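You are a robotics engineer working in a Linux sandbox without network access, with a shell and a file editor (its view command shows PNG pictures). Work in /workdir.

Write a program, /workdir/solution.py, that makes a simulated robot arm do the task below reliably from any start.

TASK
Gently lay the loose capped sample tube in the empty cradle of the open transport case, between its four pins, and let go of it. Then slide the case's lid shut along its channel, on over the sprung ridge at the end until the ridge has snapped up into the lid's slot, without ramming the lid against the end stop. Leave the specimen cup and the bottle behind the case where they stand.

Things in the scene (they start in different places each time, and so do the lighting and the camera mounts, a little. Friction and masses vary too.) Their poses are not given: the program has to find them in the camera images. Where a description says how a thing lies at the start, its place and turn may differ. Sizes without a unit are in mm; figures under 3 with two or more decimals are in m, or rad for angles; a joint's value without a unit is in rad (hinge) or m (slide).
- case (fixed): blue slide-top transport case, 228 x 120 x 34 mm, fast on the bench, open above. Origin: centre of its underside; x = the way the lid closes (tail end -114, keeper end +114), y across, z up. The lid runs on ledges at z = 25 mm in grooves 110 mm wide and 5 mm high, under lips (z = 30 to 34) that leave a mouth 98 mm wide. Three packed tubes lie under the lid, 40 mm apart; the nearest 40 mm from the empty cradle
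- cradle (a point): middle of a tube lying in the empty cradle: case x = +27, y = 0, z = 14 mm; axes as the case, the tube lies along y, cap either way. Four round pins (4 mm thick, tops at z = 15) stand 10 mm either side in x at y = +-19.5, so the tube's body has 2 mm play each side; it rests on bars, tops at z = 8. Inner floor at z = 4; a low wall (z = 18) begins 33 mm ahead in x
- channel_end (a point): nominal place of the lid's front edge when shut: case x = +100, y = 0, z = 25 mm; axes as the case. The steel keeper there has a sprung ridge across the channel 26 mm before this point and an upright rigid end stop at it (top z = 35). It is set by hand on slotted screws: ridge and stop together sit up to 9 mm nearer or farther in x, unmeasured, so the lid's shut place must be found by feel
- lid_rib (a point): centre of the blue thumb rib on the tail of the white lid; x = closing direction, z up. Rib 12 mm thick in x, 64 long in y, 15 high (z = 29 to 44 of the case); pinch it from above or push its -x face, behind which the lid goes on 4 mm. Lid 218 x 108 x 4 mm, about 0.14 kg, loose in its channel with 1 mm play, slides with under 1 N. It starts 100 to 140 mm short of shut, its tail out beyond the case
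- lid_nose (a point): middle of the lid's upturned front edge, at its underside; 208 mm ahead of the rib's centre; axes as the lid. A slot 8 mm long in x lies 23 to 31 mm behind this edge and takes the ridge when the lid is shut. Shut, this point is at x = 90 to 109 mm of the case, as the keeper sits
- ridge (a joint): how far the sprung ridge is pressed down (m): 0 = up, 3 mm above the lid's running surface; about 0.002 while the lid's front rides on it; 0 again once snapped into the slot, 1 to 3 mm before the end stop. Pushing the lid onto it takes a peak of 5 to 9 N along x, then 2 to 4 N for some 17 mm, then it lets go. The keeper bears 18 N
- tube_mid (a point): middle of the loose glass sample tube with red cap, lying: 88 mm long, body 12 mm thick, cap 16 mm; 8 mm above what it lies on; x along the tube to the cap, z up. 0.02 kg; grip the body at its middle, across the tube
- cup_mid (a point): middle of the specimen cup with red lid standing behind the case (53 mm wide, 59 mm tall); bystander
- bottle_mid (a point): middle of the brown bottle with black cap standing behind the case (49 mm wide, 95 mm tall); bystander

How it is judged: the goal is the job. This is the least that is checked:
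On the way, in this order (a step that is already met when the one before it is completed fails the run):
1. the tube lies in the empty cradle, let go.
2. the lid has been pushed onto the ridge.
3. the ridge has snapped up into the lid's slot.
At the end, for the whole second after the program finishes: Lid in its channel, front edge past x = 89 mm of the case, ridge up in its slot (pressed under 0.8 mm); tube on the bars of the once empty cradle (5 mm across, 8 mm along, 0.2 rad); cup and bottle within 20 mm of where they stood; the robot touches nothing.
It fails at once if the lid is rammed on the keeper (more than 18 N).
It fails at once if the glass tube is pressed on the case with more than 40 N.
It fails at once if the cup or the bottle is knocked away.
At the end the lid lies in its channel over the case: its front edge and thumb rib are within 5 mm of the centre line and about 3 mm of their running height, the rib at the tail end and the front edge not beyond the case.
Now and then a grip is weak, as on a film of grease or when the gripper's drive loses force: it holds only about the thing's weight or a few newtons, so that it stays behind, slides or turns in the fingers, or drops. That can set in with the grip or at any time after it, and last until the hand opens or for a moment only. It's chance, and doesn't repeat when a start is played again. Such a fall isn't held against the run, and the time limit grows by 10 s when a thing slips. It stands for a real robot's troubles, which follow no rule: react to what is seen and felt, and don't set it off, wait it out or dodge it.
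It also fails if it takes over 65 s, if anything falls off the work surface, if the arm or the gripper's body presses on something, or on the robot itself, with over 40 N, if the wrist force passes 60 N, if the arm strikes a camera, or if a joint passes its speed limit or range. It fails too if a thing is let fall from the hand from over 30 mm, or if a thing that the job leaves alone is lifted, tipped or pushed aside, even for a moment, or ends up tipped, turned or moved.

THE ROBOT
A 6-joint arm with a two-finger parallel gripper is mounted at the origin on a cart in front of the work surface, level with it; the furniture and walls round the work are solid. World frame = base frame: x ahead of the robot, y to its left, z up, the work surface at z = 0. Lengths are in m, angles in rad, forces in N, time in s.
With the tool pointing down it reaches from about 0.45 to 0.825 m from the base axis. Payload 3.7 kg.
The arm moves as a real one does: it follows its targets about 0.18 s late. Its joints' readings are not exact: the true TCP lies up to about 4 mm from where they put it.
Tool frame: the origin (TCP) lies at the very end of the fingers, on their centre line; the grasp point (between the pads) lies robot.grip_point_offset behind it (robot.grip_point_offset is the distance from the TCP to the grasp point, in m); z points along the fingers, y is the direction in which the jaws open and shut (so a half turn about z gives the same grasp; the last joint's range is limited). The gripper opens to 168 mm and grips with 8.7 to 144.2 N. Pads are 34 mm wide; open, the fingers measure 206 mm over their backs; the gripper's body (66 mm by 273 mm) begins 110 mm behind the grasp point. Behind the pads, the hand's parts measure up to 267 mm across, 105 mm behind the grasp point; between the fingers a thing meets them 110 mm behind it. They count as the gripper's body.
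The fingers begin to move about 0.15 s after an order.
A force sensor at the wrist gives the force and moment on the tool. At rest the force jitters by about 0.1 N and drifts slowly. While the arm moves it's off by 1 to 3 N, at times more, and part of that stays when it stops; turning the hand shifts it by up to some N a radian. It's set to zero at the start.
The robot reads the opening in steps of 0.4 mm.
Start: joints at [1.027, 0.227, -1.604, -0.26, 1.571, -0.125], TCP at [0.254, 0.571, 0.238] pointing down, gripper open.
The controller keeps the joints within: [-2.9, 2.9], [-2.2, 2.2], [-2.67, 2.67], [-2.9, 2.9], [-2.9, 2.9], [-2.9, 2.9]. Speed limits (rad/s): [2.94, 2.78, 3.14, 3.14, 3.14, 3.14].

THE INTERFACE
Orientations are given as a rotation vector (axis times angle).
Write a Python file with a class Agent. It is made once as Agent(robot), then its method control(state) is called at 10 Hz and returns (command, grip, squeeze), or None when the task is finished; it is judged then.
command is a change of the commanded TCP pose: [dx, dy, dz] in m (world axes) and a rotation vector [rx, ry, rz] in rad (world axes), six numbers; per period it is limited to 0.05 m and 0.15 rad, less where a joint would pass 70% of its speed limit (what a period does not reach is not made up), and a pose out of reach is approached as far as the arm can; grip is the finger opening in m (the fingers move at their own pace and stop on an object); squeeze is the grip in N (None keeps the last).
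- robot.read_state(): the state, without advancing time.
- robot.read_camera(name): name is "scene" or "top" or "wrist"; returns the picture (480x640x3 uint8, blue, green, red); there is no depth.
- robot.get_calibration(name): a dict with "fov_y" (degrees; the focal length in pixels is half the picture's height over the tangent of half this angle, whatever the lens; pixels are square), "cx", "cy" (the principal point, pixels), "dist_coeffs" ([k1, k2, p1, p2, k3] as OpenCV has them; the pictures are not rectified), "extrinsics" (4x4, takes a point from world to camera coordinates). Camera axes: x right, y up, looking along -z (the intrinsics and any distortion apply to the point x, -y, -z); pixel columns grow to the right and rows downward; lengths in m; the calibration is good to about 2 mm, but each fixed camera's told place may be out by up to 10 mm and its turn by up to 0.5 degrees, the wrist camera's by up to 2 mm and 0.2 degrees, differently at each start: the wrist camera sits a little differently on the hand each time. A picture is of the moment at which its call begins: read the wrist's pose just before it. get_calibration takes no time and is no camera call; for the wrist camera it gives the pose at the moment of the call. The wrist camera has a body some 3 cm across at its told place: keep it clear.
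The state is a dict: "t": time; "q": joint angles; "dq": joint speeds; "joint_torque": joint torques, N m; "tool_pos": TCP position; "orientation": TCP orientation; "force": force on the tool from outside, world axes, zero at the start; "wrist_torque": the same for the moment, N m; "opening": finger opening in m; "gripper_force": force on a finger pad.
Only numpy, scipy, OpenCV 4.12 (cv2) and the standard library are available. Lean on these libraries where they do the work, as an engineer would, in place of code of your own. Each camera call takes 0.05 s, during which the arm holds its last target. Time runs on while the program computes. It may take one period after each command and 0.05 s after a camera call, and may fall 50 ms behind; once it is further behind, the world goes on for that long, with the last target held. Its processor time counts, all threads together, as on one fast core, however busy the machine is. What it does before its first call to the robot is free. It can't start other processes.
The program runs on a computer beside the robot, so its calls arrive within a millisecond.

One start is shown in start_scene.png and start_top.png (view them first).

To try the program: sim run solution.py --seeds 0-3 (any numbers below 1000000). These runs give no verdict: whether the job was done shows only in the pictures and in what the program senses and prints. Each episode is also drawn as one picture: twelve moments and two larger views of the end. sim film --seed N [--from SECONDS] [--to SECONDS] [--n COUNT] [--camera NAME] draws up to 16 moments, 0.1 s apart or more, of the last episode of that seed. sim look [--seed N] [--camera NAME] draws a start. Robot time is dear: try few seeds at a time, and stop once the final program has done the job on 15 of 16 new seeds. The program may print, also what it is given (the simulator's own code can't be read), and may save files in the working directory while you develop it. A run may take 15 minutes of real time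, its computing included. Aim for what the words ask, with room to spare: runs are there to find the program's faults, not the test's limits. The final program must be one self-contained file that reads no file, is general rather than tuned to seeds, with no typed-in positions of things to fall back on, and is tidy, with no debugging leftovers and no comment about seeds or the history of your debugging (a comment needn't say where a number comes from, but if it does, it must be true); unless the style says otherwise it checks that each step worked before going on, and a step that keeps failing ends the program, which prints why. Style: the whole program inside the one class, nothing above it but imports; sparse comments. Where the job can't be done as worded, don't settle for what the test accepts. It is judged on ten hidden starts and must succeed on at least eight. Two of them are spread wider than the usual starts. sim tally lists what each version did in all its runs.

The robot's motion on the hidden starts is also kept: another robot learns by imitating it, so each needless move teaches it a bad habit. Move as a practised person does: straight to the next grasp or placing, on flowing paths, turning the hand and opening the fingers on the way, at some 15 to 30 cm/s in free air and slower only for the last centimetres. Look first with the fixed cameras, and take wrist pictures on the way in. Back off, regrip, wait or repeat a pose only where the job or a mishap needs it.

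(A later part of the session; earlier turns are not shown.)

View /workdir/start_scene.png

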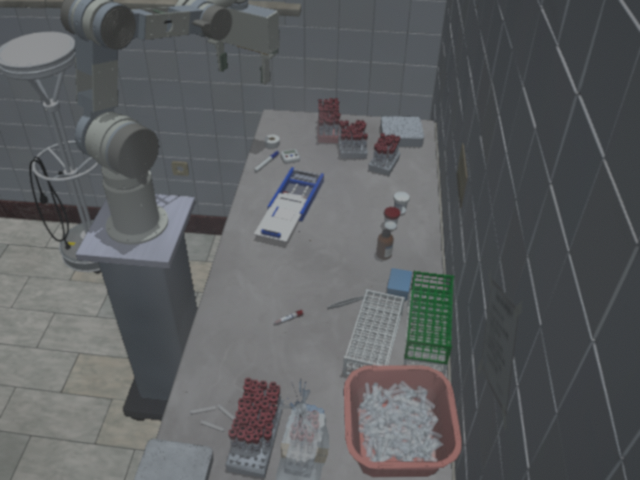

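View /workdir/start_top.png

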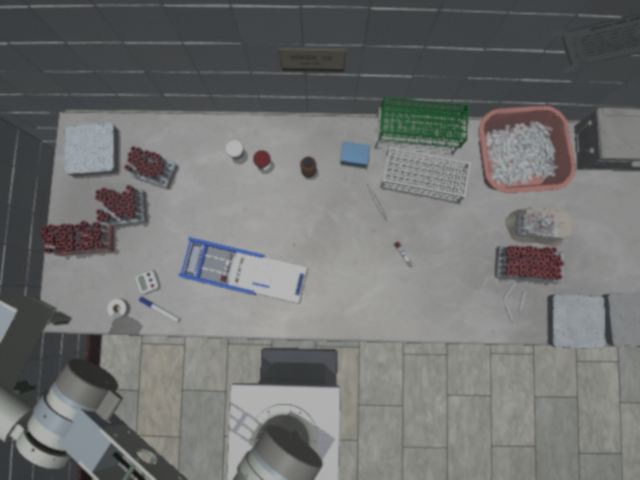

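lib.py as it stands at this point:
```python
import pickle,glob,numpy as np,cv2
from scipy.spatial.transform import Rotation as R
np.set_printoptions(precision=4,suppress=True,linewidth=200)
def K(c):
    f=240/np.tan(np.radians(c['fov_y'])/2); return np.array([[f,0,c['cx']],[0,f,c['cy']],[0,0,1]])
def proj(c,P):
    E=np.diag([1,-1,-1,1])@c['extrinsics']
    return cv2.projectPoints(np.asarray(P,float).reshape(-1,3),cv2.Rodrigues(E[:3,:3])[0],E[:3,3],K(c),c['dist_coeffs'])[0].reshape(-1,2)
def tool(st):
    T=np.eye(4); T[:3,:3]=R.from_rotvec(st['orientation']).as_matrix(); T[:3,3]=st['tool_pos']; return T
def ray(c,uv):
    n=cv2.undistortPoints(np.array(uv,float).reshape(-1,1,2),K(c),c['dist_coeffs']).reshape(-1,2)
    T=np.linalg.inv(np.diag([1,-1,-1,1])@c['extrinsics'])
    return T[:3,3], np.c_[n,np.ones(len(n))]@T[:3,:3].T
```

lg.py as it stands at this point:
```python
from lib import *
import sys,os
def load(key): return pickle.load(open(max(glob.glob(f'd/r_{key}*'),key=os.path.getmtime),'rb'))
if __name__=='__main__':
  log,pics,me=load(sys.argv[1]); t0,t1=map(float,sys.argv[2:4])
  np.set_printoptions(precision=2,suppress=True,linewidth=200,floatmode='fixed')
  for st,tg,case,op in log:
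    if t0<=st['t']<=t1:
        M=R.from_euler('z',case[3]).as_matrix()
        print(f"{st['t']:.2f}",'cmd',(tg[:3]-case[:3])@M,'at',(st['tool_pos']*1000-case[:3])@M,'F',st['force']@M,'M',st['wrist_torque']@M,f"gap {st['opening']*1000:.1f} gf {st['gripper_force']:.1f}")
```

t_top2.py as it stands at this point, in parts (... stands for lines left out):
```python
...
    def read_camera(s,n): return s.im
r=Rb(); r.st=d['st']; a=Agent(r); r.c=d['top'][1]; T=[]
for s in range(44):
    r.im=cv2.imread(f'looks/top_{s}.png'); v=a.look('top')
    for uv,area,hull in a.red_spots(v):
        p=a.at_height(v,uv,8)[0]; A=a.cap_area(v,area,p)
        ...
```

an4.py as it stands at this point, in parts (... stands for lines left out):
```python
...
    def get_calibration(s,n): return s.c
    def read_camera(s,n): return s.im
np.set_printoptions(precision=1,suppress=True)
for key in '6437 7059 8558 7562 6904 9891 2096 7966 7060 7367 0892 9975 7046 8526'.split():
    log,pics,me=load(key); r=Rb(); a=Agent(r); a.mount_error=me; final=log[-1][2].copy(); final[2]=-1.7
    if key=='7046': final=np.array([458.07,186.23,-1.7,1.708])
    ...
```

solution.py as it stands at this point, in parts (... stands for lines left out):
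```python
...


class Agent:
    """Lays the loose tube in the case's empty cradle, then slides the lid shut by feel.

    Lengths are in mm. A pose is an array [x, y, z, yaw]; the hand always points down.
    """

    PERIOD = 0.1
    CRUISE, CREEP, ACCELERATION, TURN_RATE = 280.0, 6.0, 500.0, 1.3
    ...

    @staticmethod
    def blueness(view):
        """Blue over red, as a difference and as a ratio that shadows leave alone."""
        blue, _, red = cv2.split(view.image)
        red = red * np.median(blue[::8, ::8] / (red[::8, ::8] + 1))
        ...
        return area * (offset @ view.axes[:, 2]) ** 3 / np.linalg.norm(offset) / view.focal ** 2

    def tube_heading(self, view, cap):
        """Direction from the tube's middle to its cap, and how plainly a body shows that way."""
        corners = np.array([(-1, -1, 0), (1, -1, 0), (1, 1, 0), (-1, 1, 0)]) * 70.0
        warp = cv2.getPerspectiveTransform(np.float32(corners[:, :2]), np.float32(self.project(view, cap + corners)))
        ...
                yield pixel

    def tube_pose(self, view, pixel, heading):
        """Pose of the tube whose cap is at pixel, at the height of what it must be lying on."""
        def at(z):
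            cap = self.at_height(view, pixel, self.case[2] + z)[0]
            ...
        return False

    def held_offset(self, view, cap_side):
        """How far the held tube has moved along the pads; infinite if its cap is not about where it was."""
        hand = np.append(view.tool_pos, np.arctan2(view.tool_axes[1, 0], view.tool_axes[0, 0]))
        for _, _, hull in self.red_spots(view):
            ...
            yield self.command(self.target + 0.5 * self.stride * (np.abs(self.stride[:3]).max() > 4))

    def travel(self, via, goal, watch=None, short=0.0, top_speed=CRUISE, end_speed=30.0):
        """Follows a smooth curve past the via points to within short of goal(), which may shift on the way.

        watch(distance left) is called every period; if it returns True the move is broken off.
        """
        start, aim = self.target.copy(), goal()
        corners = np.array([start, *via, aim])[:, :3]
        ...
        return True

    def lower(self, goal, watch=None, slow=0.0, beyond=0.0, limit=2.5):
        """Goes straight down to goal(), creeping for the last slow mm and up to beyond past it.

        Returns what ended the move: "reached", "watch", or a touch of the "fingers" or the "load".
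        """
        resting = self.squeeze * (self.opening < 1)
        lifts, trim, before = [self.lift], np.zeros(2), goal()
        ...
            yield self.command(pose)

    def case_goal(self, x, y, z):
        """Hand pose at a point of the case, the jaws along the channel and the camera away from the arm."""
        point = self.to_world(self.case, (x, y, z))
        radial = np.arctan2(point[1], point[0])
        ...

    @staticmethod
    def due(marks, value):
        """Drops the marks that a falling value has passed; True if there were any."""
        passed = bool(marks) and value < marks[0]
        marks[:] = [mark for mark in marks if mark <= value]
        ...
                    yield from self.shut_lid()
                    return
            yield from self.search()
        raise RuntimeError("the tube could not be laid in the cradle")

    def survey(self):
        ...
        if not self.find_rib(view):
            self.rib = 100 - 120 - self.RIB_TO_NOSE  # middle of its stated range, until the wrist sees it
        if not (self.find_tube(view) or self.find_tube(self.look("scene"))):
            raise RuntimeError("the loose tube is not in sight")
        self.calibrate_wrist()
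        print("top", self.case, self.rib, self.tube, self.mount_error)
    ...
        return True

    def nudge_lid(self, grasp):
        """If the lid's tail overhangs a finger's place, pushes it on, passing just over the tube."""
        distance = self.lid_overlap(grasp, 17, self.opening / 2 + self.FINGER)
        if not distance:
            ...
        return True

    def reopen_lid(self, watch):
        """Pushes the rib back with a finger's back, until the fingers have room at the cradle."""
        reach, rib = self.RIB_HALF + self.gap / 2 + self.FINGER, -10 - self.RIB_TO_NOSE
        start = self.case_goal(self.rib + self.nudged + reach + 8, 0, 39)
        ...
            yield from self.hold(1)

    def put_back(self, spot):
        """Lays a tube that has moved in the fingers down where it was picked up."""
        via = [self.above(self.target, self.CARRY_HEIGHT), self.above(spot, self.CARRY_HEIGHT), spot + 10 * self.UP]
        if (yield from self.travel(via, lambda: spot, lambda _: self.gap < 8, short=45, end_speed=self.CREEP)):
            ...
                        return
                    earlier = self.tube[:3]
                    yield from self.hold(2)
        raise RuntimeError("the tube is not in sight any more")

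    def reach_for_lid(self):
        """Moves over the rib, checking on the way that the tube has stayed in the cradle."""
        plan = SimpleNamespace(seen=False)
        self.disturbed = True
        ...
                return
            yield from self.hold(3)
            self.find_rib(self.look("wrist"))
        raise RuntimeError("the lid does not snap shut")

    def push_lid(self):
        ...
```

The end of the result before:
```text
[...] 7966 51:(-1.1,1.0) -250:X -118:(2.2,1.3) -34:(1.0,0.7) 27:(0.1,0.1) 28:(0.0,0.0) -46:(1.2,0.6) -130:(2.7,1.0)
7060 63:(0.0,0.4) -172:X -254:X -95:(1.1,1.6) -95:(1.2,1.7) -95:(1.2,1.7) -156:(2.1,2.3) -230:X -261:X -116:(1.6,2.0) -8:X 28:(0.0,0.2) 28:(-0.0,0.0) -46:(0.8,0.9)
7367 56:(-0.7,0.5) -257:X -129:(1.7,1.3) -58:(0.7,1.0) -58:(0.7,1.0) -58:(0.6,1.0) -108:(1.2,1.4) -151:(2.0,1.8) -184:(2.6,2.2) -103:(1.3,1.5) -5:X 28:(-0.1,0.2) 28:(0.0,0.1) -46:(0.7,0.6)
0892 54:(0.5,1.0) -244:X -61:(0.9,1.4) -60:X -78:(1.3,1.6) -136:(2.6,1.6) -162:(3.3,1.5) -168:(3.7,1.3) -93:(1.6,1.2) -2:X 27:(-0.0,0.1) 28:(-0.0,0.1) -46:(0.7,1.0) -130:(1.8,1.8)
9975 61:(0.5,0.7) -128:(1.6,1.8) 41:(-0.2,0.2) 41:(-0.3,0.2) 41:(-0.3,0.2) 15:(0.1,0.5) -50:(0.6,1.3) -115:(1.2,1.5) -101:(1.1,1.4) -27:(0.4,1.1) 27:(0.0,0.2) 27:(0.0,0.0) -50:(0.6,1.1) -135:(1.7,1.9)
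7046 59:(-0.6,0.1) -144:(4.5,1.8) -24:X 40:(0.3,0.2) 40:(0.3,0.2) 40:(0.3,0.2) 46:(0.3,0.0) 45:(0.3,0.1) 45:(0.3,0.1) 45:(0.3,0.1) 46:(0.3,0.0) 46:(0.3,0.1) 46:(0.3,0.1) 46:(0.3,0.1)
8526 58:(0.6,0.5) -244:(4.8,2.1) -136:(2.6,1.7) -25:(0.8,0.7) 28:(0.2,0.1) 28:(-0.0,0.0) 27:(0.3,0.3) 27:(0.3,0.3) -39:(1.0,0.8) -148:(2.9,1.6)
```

```bash
cd /workdir; cp solution.py old1.py; cat > solution.py <<'E'
from types import SimpleNamespace

import cv2
import numpy as np
from scipy.interpolate import BSpline
from scipy.ndimage import gaussian_filter1d
from scipy.optimize import least_squares
from scipy.spatial.transform import Rotation


class Agent:
    """Lays the loose tube in the case's empty cradle, then slides the lid shut by feel.

    Lengths are in mm. A pose is an array [x, y, z, yaw]; the hand always points down.
    The steps of the job are generators that yield one command per period.
    """

    PERIOD = 0.1
    CRUISE, CREEP, ACCELERATION, TURN_RATE = 280.0, 6.0, 500.0, 1.3
    EASING = 2.8  # approach speed per mm still to go
    SQUEEZE = 15.0
    BENCH = -1.7  # the arm's height reading with the fingertips on the bench
    CARRY_HEIGHT = 110.0  # clears the bottle
    FINGER, FINGER_HALF_WIDTH = 19.0, 17.0
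    CRADLE = np.array([27.0, 0.0, 14.0])
    CAP_OFFSET = 35.3  # tube's middle to its cap's centre
    AXIS_HEIGHT = 7.5  # tube's axis over what it lies on
    HOLD_HEIGHT = 5.0  # tube's axis over the fingertips
    LID_TOP, PUSH_HEIGHT = 29.0, 35.0
    RIB_TO_NOSE, RIB_TO_TAIL, RIB_HALF = 208.0, 10.0, 6.0
    UP = np.array([0.0, 0.0, 1.0, 0.0])

    def __init__(self, robot):
        cv2.setNumThreads(1)
        self.robot = robot
        self.mount_error = np.zeros(3)
        self.opening = 168.0
        self.target, self.stride = None, np.zeros(4)
        self.case = self.tube = None
        self.rib = None  # the rib's x in the case
        self.nudged = 0.0  # how far the lid may have been pushed since its rib was last seen
        self.handled = False  # once it is, the tube may lie on the case
        self.steps = self.job()

    def control(self, state):
        self.time = state["t"]
        self.lift = state["force"][2]
        self.pad_force = state["gripper_force"]
        self.gap = 1000 * state["opening"]
        self.hand = self.hand_pose(state)
        if self.target is None:
            self.target = self.hand.copy()
        try:
            return next(self.steps, None)
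        except RuntimeError as reason:
            self.report(f"stopped, {reason}")
            return None

    def report(self, text):
        print(f"{self.time:.1f} s: {text}")

    # The job

    def job(self):
        self.survey()
        for _ in range(5):
            if self.tube_in_cradle() or ((yield from self.pick()) and (yield from self.place())):
                if (yield from self.reach_for_lid()):
                    yield from self.shut_lid()
                    return
            yield from self.search()
        raise RuntimeError("the tube could not be laid in the cradle")

    def survey(self):
        view = self.look("top")
        if not (self.find_case(view) and self.find_rib(view)):
            raise RuntimeError("the case and its lid are not in sight")
        if not (self.find_tube(view) or self.find_tube(self.look("scene"))):
            raise RuntimeError("the loose tube is not in sight")
        self.calibrate_wrist()

    def pick(self):
        yaws = self.tube[3] + np.pi * np.arange(-3, 3)
        yaws = yaws[np.abs(yaws - np.arctan2(self.tube[1], self.tube[0])) < 2.2]
        yaw = min(yaws, key=lambda y: abs(y - self.target[3]) + abs(y - self.case_goal(*self.CRADLE)[3]))
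        case_marks, tube_marks, seen = [] if self.handled else [70, 10, -50], [260, 150, 85], False

        def grasp():
            return np.append(self.tube[:3] - (0, 0, self.HOLD_HEIGHT), yaw + self.wrap(self.tube[3] - yaw, np.pi))

        def observe():
            nonlocal seen
            view = self.look("wrist")
            self.find_rib(view)
            seen |= self.track_tube(view)

        def watch(left):
            if self.due(case_marks, self.to_local(self.case, self.hand[:3])[0]):
                if self.fit_case(self.look("wrist"), (20, 8, 4), (10, 10, 0, 0.03)):
                    case_marks.clear()
            if self.due(tube_marks, left):
                observe()
            if left < 450:
                self.opening = 40

        def last_look(height):
            if self.due(tube_marks, height):
                observe()
            return not seen and not tube_marks

        distance = np.linalg.norm((grasp() - self.target)[:2])
        via = [self.above(grasp(), np.clip(self.target[2], grasp()[2] + 70, 150)), grasp() + self.UP]
        if distance > 60 and self.target[2] < self.CARRY_HEIGHT:
            via[:1] = [self.above(pose, self.CARRY_HEIGHT) for pose in (self.target, grasp())]
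        elif distance > 400:
            # Swing round the arm's base, some 520 mm out, rather than cut across it.
            bow = (self.target + via[0]) / 2
            bow[:2] *= max(1, 2 * 520 / np.hypot(*bow[:2]) - 1)
            via.insert(0, bow)
        yield from self.travel(via, grasp, watch, short=60, end_speed=self.CREEP)

        tube_marks[:], withdraw = [55], 0
        if self.handled or self.lid_overlap(grasp(), self.FINGER_HALF_WIDTH + 3, 23 + self.FINGER):
            # There may be little room: take a sharp picture from just above and go in with the fingers close.
            yield from self.travel([], lambda: grasp() + 42 * self.UP, end_speed=60)
            yield from self.hold(2)
            observe()
            self.opening, tube_marks[:], withdraw = 24, [], self.lid_overlap(grasp(), 44, 8)
            if not (seen and (yield from self.nudge_lid(grasp()))):
                self.report("no clear way to the tube")
                return False
        # Over the case the fingers may meet its rim or pins, so there they creep from the rim's height.
        x, y, z = self.footprint(grasp(), self.FINGER_HALF_WIDTH, self.opening / 2 + self.FINGER)
        over_case = np.any((np.abs(x) < 117) & (np.abs(y) < 63))
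        ending = yield from self.lower(grasp, last_look, slow=35 - z[0] if over_case else 1)
        if ending == "watch" or self.hand[2] - grasp()[2] > 10:
            self.report("no way down to the tube")
            return False
        if ending != "reached":
            yield self.command(self.target + 0.5 * self.UP)

        self.opening = 0
        for _ in range(10):
            yield self.command(self.target)
            if self.gap < 7 or (self.gap < 17 and self.pad_force > 0.6 * self.SQUEEZE):
                break
        if not 9 < self.gap < 14:
            self.report("missed the tube")
            return False
        if withdraw:
            raised = self.target + 4 * self.UP
            yield from self.travel([raised], lambda: raised - self.along_case(withdraw), top_speed=100)
        return True

    def nudge_lid(self, grasp):
        """If the lid's tail overhangs a finger's place, pushes it on, passing just over the tube."""
        distance = self.lid_overlap(grasp, self.FINGER_HALF_WIDTH, self.opening / 2 + self.FINGER)
        if not distance:
            return True
        level = grasp + 18 * self.UP
        entry = level - self.along_case(distance)
        if self.rib + self.RIB_TO_NOSE + distance > 60:
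            return False
        yield from self.travel([], lambda: entry + 20 * self.UP, end_speed=50)
        if (yield from self.lower(lambda: entry, slow=8)) != "reached":
            return False
        self.nudged += distance
        through = yield from self.travel([], lambda: level, lambda _: self.pad_force > 4, top_speed=60)
        yield from self.hold(1)
        return through

    def place(self):
        cap_side = np.sign(np.cos(self.tube[3] - self.target[3]))
        origin, marks, doubts, aside, ending = self.target.copy(), [], 0, 0.0, "watch"

        def seat():
            # If the lid's nose is close, come down ahead of it and slant back underneath.
            crowding = np.clip(self.rib + self.nudged + self.RIB_TO_NOSE + 6, 0, 9)
            ahead = crowding * np.clip((self.target[2] - self.case[2] - 19) / 6, 0, 1)
            return self.case_goal(self.CRADLE[0] + ahead, aside, self.CRADLE[2] - self.HOLD_HEIGHT)

        def watch(left):
            nonlocal doubts
            if self.gap > 8 and (self.due(marks, left) or doubts):
                view = self.look("wrist")
                # Pictures taken in flight are too smeared to give the height.
                if self.fit_case(view, (16, 6, 3), (5, 5, 2 * (left < 52), 0.02)):
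                    self.find_rib(view)
                doubts = doubts + 1 if abs(self.held_offset(view, cap_side)) > 4.2 else 0
            return self.gap < 8 or doubts > 1

        if self.rib + self.nudged + self.RIB_TO_NOSE > 3:
            yield from self.reopen_lid(watch)
        marks[:] = 200, 110
        via = [self.target + self.UP, self.above(self.target, self.CARRY_HEIGHT),
               self.above(seat(), self.CARRY_HEIGHT), seat() + 10 * self.UP]
        if (yield from self.travel(via, lambda: seat() + 6 * self.UP, watch, short=45, end_speed=self.CREEP)):
            marks[:] = 50, 24
            for retry in (1.5, -1.5, None):
                ending = yield from self.lower(seat, watch, slow=6, beyond=3, limit=1.5)
                if ending != "fingers" or not 2.5 < self.hand[2] - seat()[2] < 9 or retry is None:
                    break
                self.report("a pad met a pin")
                aside = retry
                yield self.command(self.target + 1.5 * self.UP)
                yield self.command(self.above(seat(), self.target[2]))
                yield from self.hold(3)
        if ending == "watch" or self.hand[2] - seat()[2] > 9:
            yield from self.hold(3)
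            if self.gap < 8:
                self.report("the tube slipped out")
            else:
                self.report("the tube is not right in the fingers")
                yield from self.put_back(origin)
            return False
        self.opening = 16
        yield from self.hold(3)
        self.tube = np.append(self.to_world(self.case, self.CRADLE), self.target[3] + np.pi * (cap_side < 0))
        return True

    def reopen_lid(self, watch):
        """Pushes the rib back with a finger's back, until the fingers have room at the cradle."""
        reach, rib = self.RIB_HALF + self.gap / 2 + self.FINGER, -10 - self.RIB_TO_NOSE
        start = self.case_goal(self.rib + self.nudged + reach + 8, 0, self.LID_TOP + 10)
        end = self.case_goal(rib + reach, 0, self.LID_TOP + 10)
        via = [self.target + self.UP, self.above(self.target, 90), self.above(start, 90), start + self.UP]
        if (yield from self.travel(via, lambda: start, watch)):
            if (yield from self.travel([], lambda: end, watch, top_speed=80)):
                self.rib, self.nudged = rib, 0.0
                yield from self.hold(1)

    def put_back(self, origin):
        """Lays a tube that has moved in the fingers down where it was picked up."""
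        def lost(_):
            return self.gap < 8

        via = [self.above(self.target, self.CARRY_HEIGHT), self.above(origin, self.CARRY_HEIGHT), origin + self.UP]
        if (yield from self.travel(via, lambda: origin, lost, short=45, end_speed=self.CREEP)):
            yield from self.lower(lambda: origin, lost, slow=4, limit=12)
            self.opening = 24
            yield from self.hold(4)

    def search(self):
        """Finds the tube again once it lies still, from wider viewpoints if it must."""
        def open_when_clear(_):
            if self.hand[2] - self.case[2] > 36:
                self.opening = 80

        self.handled = True
        yield from self.hold(1)
        for viewpoint in (self.above(self.target, max(self.target[2], 70)), self.above(self.target, 220),
                          self.case_goal(-60, 0, 220), self.case_goal(250, 0, 220)):
            yield from self.travel([], lambda: viewpoint, open_when_clear)
            self.opening = 80
            yield from self.hold(3)
            for name in ("wrist", "top", "scene"):
                earlier = np.full(3, np.inf)
                for _ in range(12):
                    view = self.look(name)
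                    if name == "wrist":
                        self.fit_case(view, (20, 8, 4), (5, 5, 0, 0.02))
                        self.find_rib(view)
                    if not self.find_tube(view):
                        break
                    if np.linalg.norm(self.tube[:3] - earlier) < (1.5 if name == "wrist" else 5):
                        return
                    earlier = self.tube[:3]
                    yield from self.hold(2)
        raise RuntimeError("the tube is not in sight any more")

    def reach_for_lid(self):
        """Moves over the rib, checking on the way that the tube has stayed in the cradle."""
        marks, seen = [-35, -65, -95, -125], False

        def watch(_):
            nonlocal seen
            x, _, z = self.to_local(self.case, self.hand[:3])
            if z > 30:
                self.opening = 40
            if self.due(marks, x):
                view = self.look("wrist")
                self.register(view)
                self.find_rib(view)
                seen = seen or self.track_tube(view)
                if seen:
                    del marks[:-1]
            return not self.tube_in_cradle()

        self.handled = True
        via = [self.target + self.UP, self.above(self.target, max(self.target[2], 72)), self.at_rib() + 40 * self.UP]
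        arrived = yield from self.travel(via, self.at_rib, watch, short=25)
        self.report("the tube lies in the cradle" if arrived and seen else "the tube is not seen in the cradle")
        return arrived and seen

    def shut_lid(self):
        for _ in range(3):
            shut = False
            if (yield from self.travel([], self.at_rib, lambda _: self.pad_force > 3, short=3)):
                shut = yield from self.push_lid()
            back = self.target - self.along_case(7)
            yield from self.travel([back], lambda: back + 45 * self.UP, end_speed=60)
            if shut:
                return
            yield from self.hold(3)
            if not self.find_rib(self.look("wrist")):
                raise RuntimeError("the lid's rib is not in sight")
        raise RuntimeError("the lid does not snap shut")

    def push_lid(self):
        """Pushes the rib with the rear pad: onto the ridge, through the snap, to a light touch of the stop."""
        x = self.to_local(self.case, self.target[:3])[0]
        speed, ridge, riding, snapped = 0.0, None, [], False
        while True:
            reach = self.RIB_TO_NOSE + self.RIB_HALF - self.gap / 2
            nose = self.to_local(self.case, self.hand[:3])[0] + reach
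            push = 2 * self.pad_force  # the gripper reports the mean of its two pads
            if ridge is None:
                if push > 1.5 and nose > 58:
                    ridge = nose
            elif nose > ridge + 14 and riding:
                snapped |= push < 0.5 * np.median(riding)
                at_stop = push > (1.5 if snapped else np.median(riding) + 3.5)
                if at_stop and nose > 87 and (snapped or nose > ridge + 19):
                    self.report(f"the lid is shut at x = {nose:.0f} mm, {nose - ridge:.0f} mm after meeting the ridge")
                    return True
            elif nose > ridge + 7:
                riding.append(push)
            if push > 12 or nose > 116:
                self.report(f"the lid has not shut at x = {nose:.0f} mm, under {push:.0f} N")
                return False
            if ridge is None:
                speed = min(speed + 40, 150, 25 + 4 * max(0, 58 - x - reach))
            else:
                speed = np.clip(4 * (ridge + 19 - x - reach), self.CREEP, 25)
            x += speed * self.PERIOD
            yield self.command(self.case_goal(x, 0, self.PUSH_HEIGHT))

    # Moving

    def command(self, pose):
        self.stride, self.target = pose - self.target, np.array(pose)
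        return [*self.stride[:3] / 1000, 0, 0, self.stride[3]], self.opening / 1000, self.SQUEEZE

    def hold(self, periods):
        """Stays put, after braking if the hand is still under way."""
        for _ in range(periods):
            yield self.command(self.target + 0.5 * self.stride * (np.abs(self.stride[:3]).max() > 8))

    def travel(self, via, goal, watch=None, short=0.0, top_speed=CRUISE, end_speed=30.0):
        """Follows a smooth curve past the via points to within short of goal(), which may shift on the way.

        watch(distance left) is called every period; if it returns True the move is broken off.
        """
        start, aim = self.target.copy(), goal()
        corners = np.array([start, *via, aim])[:, :3]
        degree = min(2, len(corners) - 1)
        knots = np.pad(np.linspace(0, 1, len(corners) - degree + 1), degree, "edge")
        path = BSpline(knots, corners, degree)(np.linspace(0, 1, 300))
        lengths = np.append(0, np.cumsum(np.linalg.norm(np.diff(path, axis=0), axis=1)))
        total, turn = lengths[-1], aim[3] - start[3]
        turning = max(total - 2 * short, total - short - 20, 1e-6)
        top_speed = min(top_speed, max(15, turning * self.TURN_RATE / (1.5 * abs(turn) + 1e-6)))
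        speed = max(np.linalg.norm(self.stride[:3]) / self.PERIOD, 12)
        done, shift = 0.0, np.zeros(4)
        while done < total - short or abs(goal()[3] - self.target[3]) > 0.08 or np.any(np.abs(goal() - aim - shift) > 4):
            left = total - done
            if watch and watch(left):
                return False
            speed = min(top_speed, 1.7 * speed, speed + self.ACCELERATION * self.PERIOD, end_speed + self.EASING * left)
            if left > short:
                done = min(total, done + speed * self.PERIOD)
            shift += np.clip(0.4 * (goal() - aim - shift), -9, 9)
            share = min(1, done / turning) if left > short else 1
            yaw = start[3] + turn * share ** 2 * (3 - 2 * share)
            pose = shift + [*(np.interp(done, lengths, axis) for axis in path.T), yaw]
            pose[3] = self.target[3] + np.clip(pose[3] - self.target[3], -0.14, 0.14)
            yield self.command(pose)
        return True

    def lower(self, goal, watch=None, slow=0.0, beyond=0.0, limit=2.5):
        """Goes straight down to goal(), creeping for the last slow mm and up to beyond past it.

        Returns what ended the move: "reached", "watch", or a touch of the "fingers" or of the "load".
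        """
        resting = self.SQUEEZE if self.opening == 0 else 0
        lifts, trim, aim = [self.lift], np.zeros(4), goal()
        while True:
            height = self.hand[2] - goal()[2]
            if watch and watch(height):
                return "watch"
            fingers = self.pad_force > resting + 0.6
            if fingers or self.lift - np.median(lifts[-8:]) > limit + 0.3 * max(0, height - slow):
                yield self.command(self.above(self.target, self.hand[2] - 0.3))
                self.stride[:] = 0
                return "fingers" if fingers else "load"
            if height < 1 - beyond or self.target[2] < goal()[2] - beyond - 4:
                return "reached"
            lifts.append(self.lift)
            if height < slow + 25:
                trim[:2] += np.clip(0.2 * (aim - self.hand)[:2], -0.3, 0.3)
            aim = goal()
            pose = self.target + np.clip(0.6 * (aim + trim - self.target), (-6, -6, 0, -0.1), (6, 6, 0, 0.1))
            pose[2] -= self.PERIOD * (self.CREEP + self.EASING * max(0, self.target[2] - aim[2] - slow))
            yield self.command(pose)

    @staticmethod
    def due(marks, value):
        """Drops the marks that a falling value has passed; True if there were any."""
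        passed = bool(marks) and value < marks[0]
        marks[:] = [mark for mark in marks if mark <= value]
        return passed

    # Geometry

    @staticmethod
    def wrap(angle, period):
        return (angle + period / 2) % period - period / 2

    @staticmethod
    def axes(yaw):
        return Rotation.from_rotvec([0, 0, yaw]).as_matrix()

    @staticmethod
    def hand_pose(state):
        x_axis = Rotation.from_rotvec(state["orientation"]).as_matrix()[:, 0]
        return np.append(1000 * np.array(state["tool_pos"]), np.arctan2(x_axis[1], x_axis[0]))

    @staticmethod
    def above(pose, z):
        return np.array([pose[0], pose[1], z, pose[3]])

    def to_world(self, pose, points):
        return np.asarray(points, float) @ self.axes(pose[3]).T + pose[:3]

    def to_local(self, pose, points):
        return (np.asarray(points, float) - pose[:3]) @ self.axes(pose[3])

    def along_case(self, distance):
        return np.append(self.axes(self.case[3])[:, 0] * distance, 0)

    def case_goal(self, x, y, z):
        """Hand pose at a point of the case, the jaws along the channel and the camera away from the arm."""
        point = self.to_world(self.case, (x, y, z))
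        radial = np.arctan2(point[1], point[0])
        return np.append(point, radial + self.wrap(self.case[3] + np.pi / 2 - radial, np.pi))

    def at_rib(self):
        return self.case_goal(self.rib, 0, self.PUSH_HEIGHT)

    def footprint(self, pose, half_x, half_y):
        """Case coordinates x, y, z of points covering a rectangle round pose."""
        grid = np.mgrid[-1:1:25j, -1:1:25j, 0:0:1j].reshape(3, -1).T * (half_x, half_y, 0)
        return self.to_local(self.case, self.to_world(pose, grid)).T

    def lid_overlap(self, pose, half_x, half_y):
        """How far a rectangle on the bench reaches under the lid's tail, with a margin; 0 if it is clear."""
        x, y, z = self.footprint(pose, half_x, half_y)
        return np.max(x[(np.abs(y) < 59) & (x < -90) & (z < 7)] - self.rib + self.RIB_TO_TAIL + 6, initial=0)

    def askew(self, heading):
        """Angle between a tube's heading and the cradle's."""
        return abs(self.wrap(heading - self.case[3] - np.pi / 2, np.pi))

    def tube_in_cradle(self):
        off = np.abs(self.to_local(self.case, self.tube[:3]) - self.CRADLE)
        return np.all(off < (5.5, 7, 1)) and self.askew(self.tube[3]) < 0.18

    # Cameras

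    def look(self, name):
        state = self.robot.read_state()
        calibration = self.robot.get_calibration(name)
        image = self.robot.read_camera(name).astype(np.float32)
        focal = image.shape[0] / 2 / np.tan(np.radians(calibration["fov_y"]) / 2)
        pose = np.linalg.inv(np.diag([1, -1, -1, 1]) @ calibration["extrinsics"])
        view = SimpleNamespace(
            name=name, image=image, focal=focal, axes=pose[:3, :3], centre=1000 * pose[:3, 3],
            matrix=np.array([[focal, 0, calibration["cx"]], [0, focal, calibration["cy"]], [0, 0, 1]]),
            distortion=np.array(calibration["dist_coeffs"], float),
            hand=self.hand_pose(state), tool_axes=Rotation.from_rotvec(state["orientation"]).as_matrix(),
            gap=1000 * state["opening"], hidden=np.zeros(image.shape[:2], np.uint8))
        if name == "wrist":
            view.centre -= view.tool_axes @ self.mount_error
            self.mask_hand(view)
        return view

    def mask_hand(self, view):
        """Marks what the pads, the fingers, their slides and the gripper's body hide."""
        for side in (1, -1):
            for near, far, low, high in ((0, 11, 1, -64), (8, 21, 1, -125), (8, 75, -114, -125)):
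                box = [(x, side * (view.gap / 2 + y), z) for x in (-18, 19) for y in (near, far) for z in (low, high)]
                outline = cv2.convexHull(np.int32(np.round(self.project(view, self.on_tool(view, box)))))
                cv2.fillConvexPoly(view.hidden, outline, 1)
        view.hidden[int(self.project(view, self.on_tool(view, (29, 0, -121)))[1]):] = 1

    @staticmethod
    def on_tool(view, points):
        return np.asarray(points, float) @ view.tool_axes.T + view.hand[:3]

    @staticmethod
    def project(view, points):
        local = (np.reshape(points, (-1, 3)) - view.centre) @ view.axes
        pixels = cv2.projectPoints(local, np.zeros(3), np.zeros(3), view.matrix, view.distortion)[0]
        pixels[np.hypot(local[:, 0], local[:, 1]) > 1.3 * local[:, 2]] *= 100  # beyond where the lens model holds
        return pixels.reshape(np.shape(points)[:-1] + (2,))

    @staticmethod
    def at_height(view, pixels, z):
        flat = cv2.undistortPoints(np.array(pixels, float).reshape(-1, 1, 2), view.matrix, view.distortion)
        rays = cv2.convertPointsToHomogeneous(flat)[:, 0] @ view.axes.T
        return view.centre + rays * (z - view.centre[2]) / rays[:, 2:]

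    @staticmethod
    def sample(image, pixels, border=0):
        return cv2.remap(image, np.float32(pixels), None, cv2.INTER_LINEAR, borderValue=border)

    def visible(self, view, pixels):
        return self.sample(view.hidden, pixels, border=1) == 0

    @staticmethod
    def blobs(mask, least):
        count, labels, stats, _ = cv2.connectedComponentsWithStats(np.uint8(mask))
        for label in range(1, count):
            x, y, width, height, area = stats[label]
            if area >= least:
                yield np.argwhere(labels[y:y + height, x:x + width] == label)[:, ::-1] + (x, y)

    @staticmethod
    def blueness(view):
        """Blue over red, as a difference and as a ratio that shadows leave alone."""
        blue, _, red = cv2.split(view.image)
        red = red * np.median(blue[::8, ::8] / (red[::8, ::8] + 1))
        return blue - red, 200 * (blue - red) / (blue + red + 20)

    def fit_edges(self, view, edges, place, start, stages, spread):
        """Fits the parameters of place(parameters, points) so that model edges meet the picture's edges.

        An edge is (from, to, outward direction, samples); a stage is (image, search range in pixels, least
        step). A parameter with a spread of 0 is held. Returns the parameters and each edge's agreeing samples.
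        """
        owner = np.concatenate([[i] * edge[3] for i, edge in enumerate(edges)])
        points = np.concatenate([np.linspace(a, b, n + 2)[1:-1] for a, b, _, n in edges])
        along = np.array([np.subtract(b, a) / 100 for a, b, _, _ in edges])[owner]
        outward = np.array([edge[2] for edge in edges], float)[owner]
        fit, moved, rows = np.array(start, float), np.zeros(len(start)), np.arange(len(points))
        for image, reach, least in stages:
            pixels, ahead, outside = self.project(view, [place(fit, points + step) for step in (0, along, outward)])
            normal = (ahead - pixels)[:, ::-1] * (1, -1)
            normal *= (np.sign(np.sum(normal * (outside - pixels), 1)) / np.linalg.norm(normal, axis=1))[:, None]
            offsets = np.arange(-reach - 1, reach + 1.1, 0.5)
            scan = pixels[:, None] + normal[:, None] * offsets[:, None]
            fall = -2 * gaussian_filter1d(self.sample(image, scan), 1.2, axis=1, order=1)
            peak = fall[:, 1:-1].argmax(1) + 1
            before, top, after = (fall[rows, peak + k] for k in (-1, 0, 1))
            shift = offsets[peak] + 0.25 * np.clip((before - after) / np.minimum(before - 2 * top + after, -1e-6), -2, 2)
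            found = (top > least) & self.visible(view, scan[:, [0, -1]]).all(1)
            varied = self.project(view, [place(fit + step, points) for step in np.diag(spread) / 100])
            slope = 100 * np.sum((varied - pixels) * normal, 2).T[found]
            jacobian = np.vstack([slope, 0.2 * np.eye(len(fit))])
            wanted = np.concatenate([shift[found], -0.2 * moved])
            result = least_squares(lambda d: jacobian @ d - wanted, np.zeros(len(fit)), lambda d: jacobian.copy(),
                                   loss="soft_l1", f_scale=reach / 8, max_nfev=15)
            moved += result.x
            fit = start + moved * spread
        agrees = np.abs(result.fun[:len(slope)]) < 1
        return fit, np.bincount(owner[found][agrees], minlength=len(edges))

    def calibrate_wrist(self):
        """Finds how far the wrist camera is from its told place, from the outline of the grooved pads."""
        view = self.look("wrist")
        view.hidden[:] = 0
        outline = np.array([(15.8, 8.5, -2), (15.8, 0, -2), (11.7, 0, -2), (0, 6, -2),
                            (-11.7, 0, -2), (-15.8, 0, -2), (-15.8, 0, -52)]) + (0, view.gap / 2, 0)
        outward = np.array([(1, 0, 0)] + [(0, -1, 0)] * 4 + [(-1, 0, 0)])
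        edges = [(a * mirror, b * mirror, out * mirror, n) for mirror in ((1, 1, 1), (1, -1, 1))
                 for a, b, out, n in zip(outline, outline[1:], outward, (10, 4, 10, 10, 4, 20))]
        darkness = -view.image.mean(2)
        error, agree = self.fit_edges(view, edges, lambda shift, points: self.on_tool(view, points + shift),
                                      np.zeros(3), [(darkness, reach, 4) for reach in (7, 3, 2)], np.full(3, 2.0))
        if agree.sum() > 50 and np.abs(error).max() < 5:
            self.mount_error = error
        else:
            self.report("the pads are not plain to see, so the wrist camera's told place is used")

    # Finding the case and its lid

    @staticmethod
    def case_edges(eye):
        """Outline of the low wall and the two rails as seen from eye, in case coordinates."""
        wall = 18 if eye[0] > 60 else 4
        edges = [((60, -40, wall), (60, 40, wall), (-1, 0, 0), 24)]
        for side in (1, -1):
            y, z = (60, 0) if side * eye[1] > 60 else (59.8, 33.5)
            edges.append(((-110, side * y, z), (110, side * y, z), (0, side, 0), 30))
            if side * eye[1] > 49:
                edges.append(((-110, side * 49.3, 33.8), (110, side * 49.3, 33.8), (0, -side, 0), 30))
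            else:
                edges.append(((5, side * 50, 4), (55, side * 50, 4), (0, -side, 0), 8))
            for end in (1, -1):
                if end * eye[0] < 114:
                    edges.append(((end * 113.8, side * 49, 33.8), (end * 113.8, side * 58, 33.8), (end, 0, 0), 6))
        return edges

    def fit_case(self, view, reaches, spread):
        difference, ratio = self.blueness(view)
        stages = [(ratio.clip(0, 50), reach, 4) for reach in reaches] + [(difference, 2, 5)]
        edges = self.case_edges(self.to_local(self.case, view.centre))
        case, agree = self.fit_edges(view, edges, self.to_world, self.case, stages, np.array(spread))
        if agree[0] < 5 or agree.sum() < 50 or abs(case[2]) > 6:
            return False
        self.case = case
        return True

    def register(self, view):
        """Shifts a view taken in flight so that the case appears where it is known to be."""
        known = self.case
        self.fit_case(view, (16, 6, 3), (5, 5, 0, 0))
        view.centre += (known - self.case)[:3]
        self.case = known

    def find_case(self, view):
        difference, ratio = self.blueness(view)
        best = 60
        for pixels in self.blobs((ratio > 22) & (difference > 20), 150):
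            points = self.at_height(view, pixels, 28)
            centre, size, angle = cv2.minAreaRect(np.float32(points[:, :2]))
            misfit = abs(max(size) - 228) + abs(min(size) - 120)
            if misfit < best:
                best = misfit
                self.case = np.array([*centre, self.BENCH, np.radians(angle + 90 * (size[1] > size[0]))])
                x, y, _ = self.to_local(self.case, points).T
                if np.sum(np.sign(x[np.abs(y) < 25])) < 0:  # the low wall marks the keeper end
                    self.case[3] += np.pi
        if self.case is None:
            return False
        self.fit_case(view, (3,), (10, 10, 0, 0.05))
        return True

    def find_rib(self, view):
        """Finds the rib as the bluest band across the lid's centre line."""
        x, y = np.mgrid[-300:-80, -20:21:4]
        pixels = self.project(view, self.to_world(self.case, np.dstack([x, y, np.full(x.shape, 37)])))
        seen = self.visible(view, pixels)
        profile = np.sum(self.sample(self.blueness(view)[1], pixels) * seen, 1) / np.maximum(seen.sum(1), 1)
        peak = gaussian_filter1d(profile, 5).argmax()
        if not 14 <= peak < len(x) - 14:
            return False
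        near = slice(peak - 14, peak + 15)
        weight = profile[near] - profile[near].min()
        if weight.max() < 15 or seen[near].sum(1).min() < 4 or max(weight[0], weight[-1]) > weight.max() / 2:
            return False
        self.rib, self.nudged = np.average(x[near, 0], weights=weight), 0.0
        return True

    # Finding the tube

    def red_outlines(self, view):
        blue, green, red = cv2.split(view.image)
        rest = np.maximum(blue, green)
        redness = (red - rest) / (red + rest + 20)
        for pixels in self.blobs(redness > np.median(redness[::8, ::8]) + 0.09, 6):
            yield cv2.convexHull(np.float32(pixels))

    def caps(self, view):
        """Pixels of the red spots of a cap's size and shape within reach, other than the packed tubes' caps."""
        for outline in self.red_outlines(view):
            moments, sides = cv2.moments(outline), np.add(cv2.minAreaRect(outline)[1], 1)
            if moments["m00"] == 0 or sides.max() > 2 * sides.min():
                continue
            pixel = np.array([moments["m10"], moments["m01"]]) / moments["m00"]
            point = self.at_height(view, pixel, self.case[2] + self.CRADLE[2])[0]
            ray = point - view.centre
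            pixel_area = (ray @ view.axes[:, 2]) ** 3 / np.linalg.norm(ray) / view.focal ** 2
            area = (moments["m00"] + cv2.arcLength(outline, True) / 2) * pixel_area
            x, y, _ = self.to_local(self.case, point)
            if view.name == "wrist":
                packed = -100 < x < 0 and abs(self.wrap(x - self.CRADLE[0], 40)) < 7 and abs(abs(y) - 35) < 7
                whole = 190 < area < 520 and self.visible(view, outline).all()
            else:
                packed = abs(x) < 114 and abs(y) < 75
                whole = 110 < area < 520
            if whole and not packed and point[0] > 270 and np.hypot(*point[:2]) < 850:
                yield pixel

    def tube_heading(self, view, cap):
        """Direction from the tube's middle to its cap, how plainly a body shows that way, and the share in view."""
        corners = np.array([(-1, -1, 0), (1, -1, 0), (1, 1, 0), (-1, 1, 0)]) * 50.0
        warp = cv2.getPerspectiveTransform(np.float32(corners[:, :2]), np.float32(self.project(view, cap + corners)))
        angles = np.radians(np.arange(360))
        back, across = np.meshgrid(np.arange(13, 64, 2.5), (-9, -6, -3.5, 0, 3.5, 6, 9), indexing="ij")
        flat = (1j * across - back) * np.exp(1j * angles)[:, None, None]
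        pixels = cv2.perspectiveTransform(np.stack([flat.real, flat.imag], -1).reshape(360, -1, 2), warp)
        shade = np.log(self.sample(view.image.mean(2), pixels) + 20).reshape(flat.shape)
        sides = np.abs(shade[..., [2, 4]] - shade[..., [0, 6]]).min(2)
        label = shade[..., 3] - shade[..., [1, 5]].max(2)
        seen = self.visible(view, pixels).reshape(flat.shape).all(2)
        score = np.sum((sides.clip(0, 0.2) + label.clip(0, 0.2)) * seen, 1) / np.maximum(seen.sum(1), 14)
        score = gaussian_filter1d(score, 2, mode="wrap")
        best = score.argmax()
        return angles[best], score[best] - np.percentile(score, 80), seen[best].mean()

    def tube_pose(self, view, pixel, heading):
        """Pose of the tube whose cap is at pixel, at the height of what it must be lying on."""
        def at(z):
            cap = self.at_height(view, pixel, self.case[2] + z)[0]
            return np.append(cap - self.axes(heading)[:, 0] * self.CAP_OFFSET, heading)

        on_lid = at(self.LID_TOP + self.AXIS_HEIGHT)
        x, y, _ = self.to_local(self.case, on_lid[:3])
        if not (self.handled and abs(y) < 58 and self.rib - self.RIB_TO_TAIL < x < 114):
            return at(self.AXIS_HEIGHT)
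        if self.rib + self.RIB_TO_NOSE < x < 60:
            return at(self.CRADLE[2] if self.askew(heading) < 0.2 else 21)  # on the bars, or across the pins
        return on_lid

    def find_tube(self, view):
        found, best = False, 0.025
        for pixel in self.caps(view):
            heading, clarity, _ = self.tube_heading(view, self.at_height(view, pixel, self.CRADLE[2])[0])
            if clarity > best:
                found, best, self.tube = True, clarity, self.tube_pose(view, pixel, heading)
        return found

    def track_tube(self, view):
        expected = self.to_world(self.tube, (self.CAP_OFFSET, 0, 0))
        for pixel in self.caps(view):
            cap = self.at_height(view, pixel, expected[2])[0]
            if np.linalg.norm(cap - expected) < 50:
                heading, clarity, seen = self.tube_heading(view, cap)
                self.tube = self.tube_pose(view, pixel, heading if clarity > 0.06 and seen > 0.6 else self.tube[3])
                return True
        return False

    def held_offset(self, view, cap_side):
        """How far the held tube has moved along the pads; infinite if its cap is not about where it was."""
        for outline in self.red_outlines(view):
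            x, y, _ = self.to_local(view.hand, self.at_height(view, outline, view.hand[2] + self.HOLD_HEIGHT)).T
            offset = (x.max() + x.min()) / 2 - cap_side * self.CAP_OFFSET
            if abs(offset) < 14 and abs(y.max() + y.min()) < 14 and np.ptp(x) > 16:
                return offset
        return np.inf
E
cat > an5.py <<'E'
from lib import *
from lg import load
from solution import Agent
import time
class Rb:
    def read_state(s): return s.st
    def get_calibration(s,n): return s.c
    def read_camera(s,n): return s.im
d=pickle.load(open(glob.glob('d/p0*')[0],'rb'))
np.set_printoptions(precision=1,suppress=True)
r=Rb(); r.st=d['st']; r.c=d['top'][1]; o=[]
for s in range(44):
    a=Agent(r); r.im=cv2.imread(f'looks/top_{s}.png'); v=a.look('top'); ok=a.find_case(v),a.find_rib(v),a.find_tube(v)
    o.append(f"{s}:{'' if all(ok) else ok}{a.rib+208:.0f},{a.tube[0]:.0f},{a.tube[1]:.0f}")
print(' '.join(o))
for key in '6437 7059 8558 7562 6904 9891 2096 7966 7060 7367 0892 9975 7046 8526'.split():
    log,pics,me=load(key); a=Agent(r); a.mount_error=me; final=log[-1][2].copy(); final[2]=-1.7
    if key=='7046': final=np.array([458.07,186.23,-1.7,1.708])
    out=[]; tm=0
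    for n,r.im,r.c,r.st in pics[2:]:
        if n!='wrist': continue
        t=time.time(); v=a.look(n); a.case=final.copy(); a.register(v); ok=a.find_rib(v); a.find_tube(v); tm=max(tm,time.time()-t)
        out.append(f"{a.rib:.0f}" if ok else '-')
    P=np.array([l[0]['tool_pos'] for l in log]); Q=np.array([l[0]['q'] for l in log])
    print(key,' '.join(out),f'{tm:.3f} rmin',np.hypot(P[:,0],P[:,1]).min().round(3),np.hypot(P[:40,0],P[:40,1]).min().round(3),'q3',Q[:,2].min().round(2),'q6',Q[:,5].min().round(2))
E
python3 an5.py; awk 'length>120' solution.py
```

```text
0:-21,556,-393 1:-22,645,-215 2:-21,527,-245 3:-11,568,-328 4:-14,563,-253 5:-22,543,-220 6:-14,530,-219 7:-21,437,-215 8:-27,587,-292 9:-26,554,-276 10:-18,467,-322 11:-12,380,-395 12:-9,435,-353 13:-11,624,-306 14:-23,473,-447 15:-23,562,-331 16:-25,464,-442 17:-18,523,-347 18:-16,500,-477 19:-17,480,-238 20:-14,574,-370 21:-8,368,-379 22:-23,561,-332 23:-14,582,-265 24:-16,419,-377 25:-25,428,-267 26:-16,535,-442 27:-20,461,-172 28:-20,399,-181 29:-25,587,-352 30:-19,615,-264 31:-9,494,-299 32:-12,478,-173 33:-23,462,-389 34:-18,415,-286 35:-13,519,-256 36:-23,460,-441 37:-25,485,-475 38:-22,483,-365 39:-8,485,-257 40:-19,536,-351 41:-24,524,-395 42:-25,525,-259 43:-20,507,-343
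6437 -231 -233 -234 - - - -232 -231 - -231 -232 0.022 rmin 0.507 0.54 q3 -2.29 q6 -0.36
7059 - -234 -229 - - - -232 - - -230 -235 0.019 rmin 0.524 0.546 q3 -2.23 q6 -0.29
8558 - -230 - - - -229 -230 - - -229 -231 0.020 rmin 0.545 0.545 q3 -1.97 q6 -0.33
7562 - - - -221 -219 -222 -216 - -219 -223 0.023 rmin 0.423 0.5 q3 -2.56 q6 -1.82
6904 - - - - - - - - - - - - -219 -221 - - -219 - - -217 -218 0.018 rmin 0.394 0.594 q3 -2.53 q6 -0.5
9891 -222 - - - - -225 -222 - -222 -224 0.016 rmin 0.424 0.539 q3 -2.55 q6 -0.49
2096 - -222 -222 -223 - -223 - - -222 -223 0.018 rmin 0.543 0.543 q3 -2.02 q6 -1.8
7966 - -222 -222 -223 - -222 -221 -221 -222 - -223 -223 -223 -223 -223 -223 -221 - - -222 -223 0.021 rmin 0.454 0.546 q3 -2.46 q6 -2.17
7060 -219 -220 -219 - - -221 -221 -221 - - - -221 -219 - - -219 -221 0.021 rmin 0.527 0.546 q3 -2.22 q6 -0.5
7367 -235 -236 - - - -236 -235 -235 -235 - - - -235 - - - -235 -236 0.021 rmin 0.486 0.545 q3 -2.35 q6 -0.21
0892 - -221 -222 - - -223 -222 -223 -224 -226 -226 -223 - - - -222 -224 0.020 rmin 0.473 0.538 q3 -2.4 q6 -1.61
9975 - -219 - - - -221 - - - - -220 -220 -221 -220 - - -220 -222 0.019 rmin 0.47 0.47 q3 -2.4 q6 -1.46
7046 -237 -237 - - - -239 -239 - - - - - - - - - - - - - - - - - - 0.018 rmin 0.485 0.548 q3 -2.31 q6 -0.2
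8526 -227 -232 -228 -228 -229 -230 -227 - - - - -227 -230 0.018 rmin 0.532 0.536 q3 -2.14 q6 -0.53
        while done < total - short or abs(goal()[3] - self.target[3]) > 0.08 or np.any(np.abs(goal() - aim - shift) > 4):
            shift = offsets[peak] + 0.25 * np.clip((before - after) / np.minimum(before - 2 * top + after, -1e-6), -2, 2)
```

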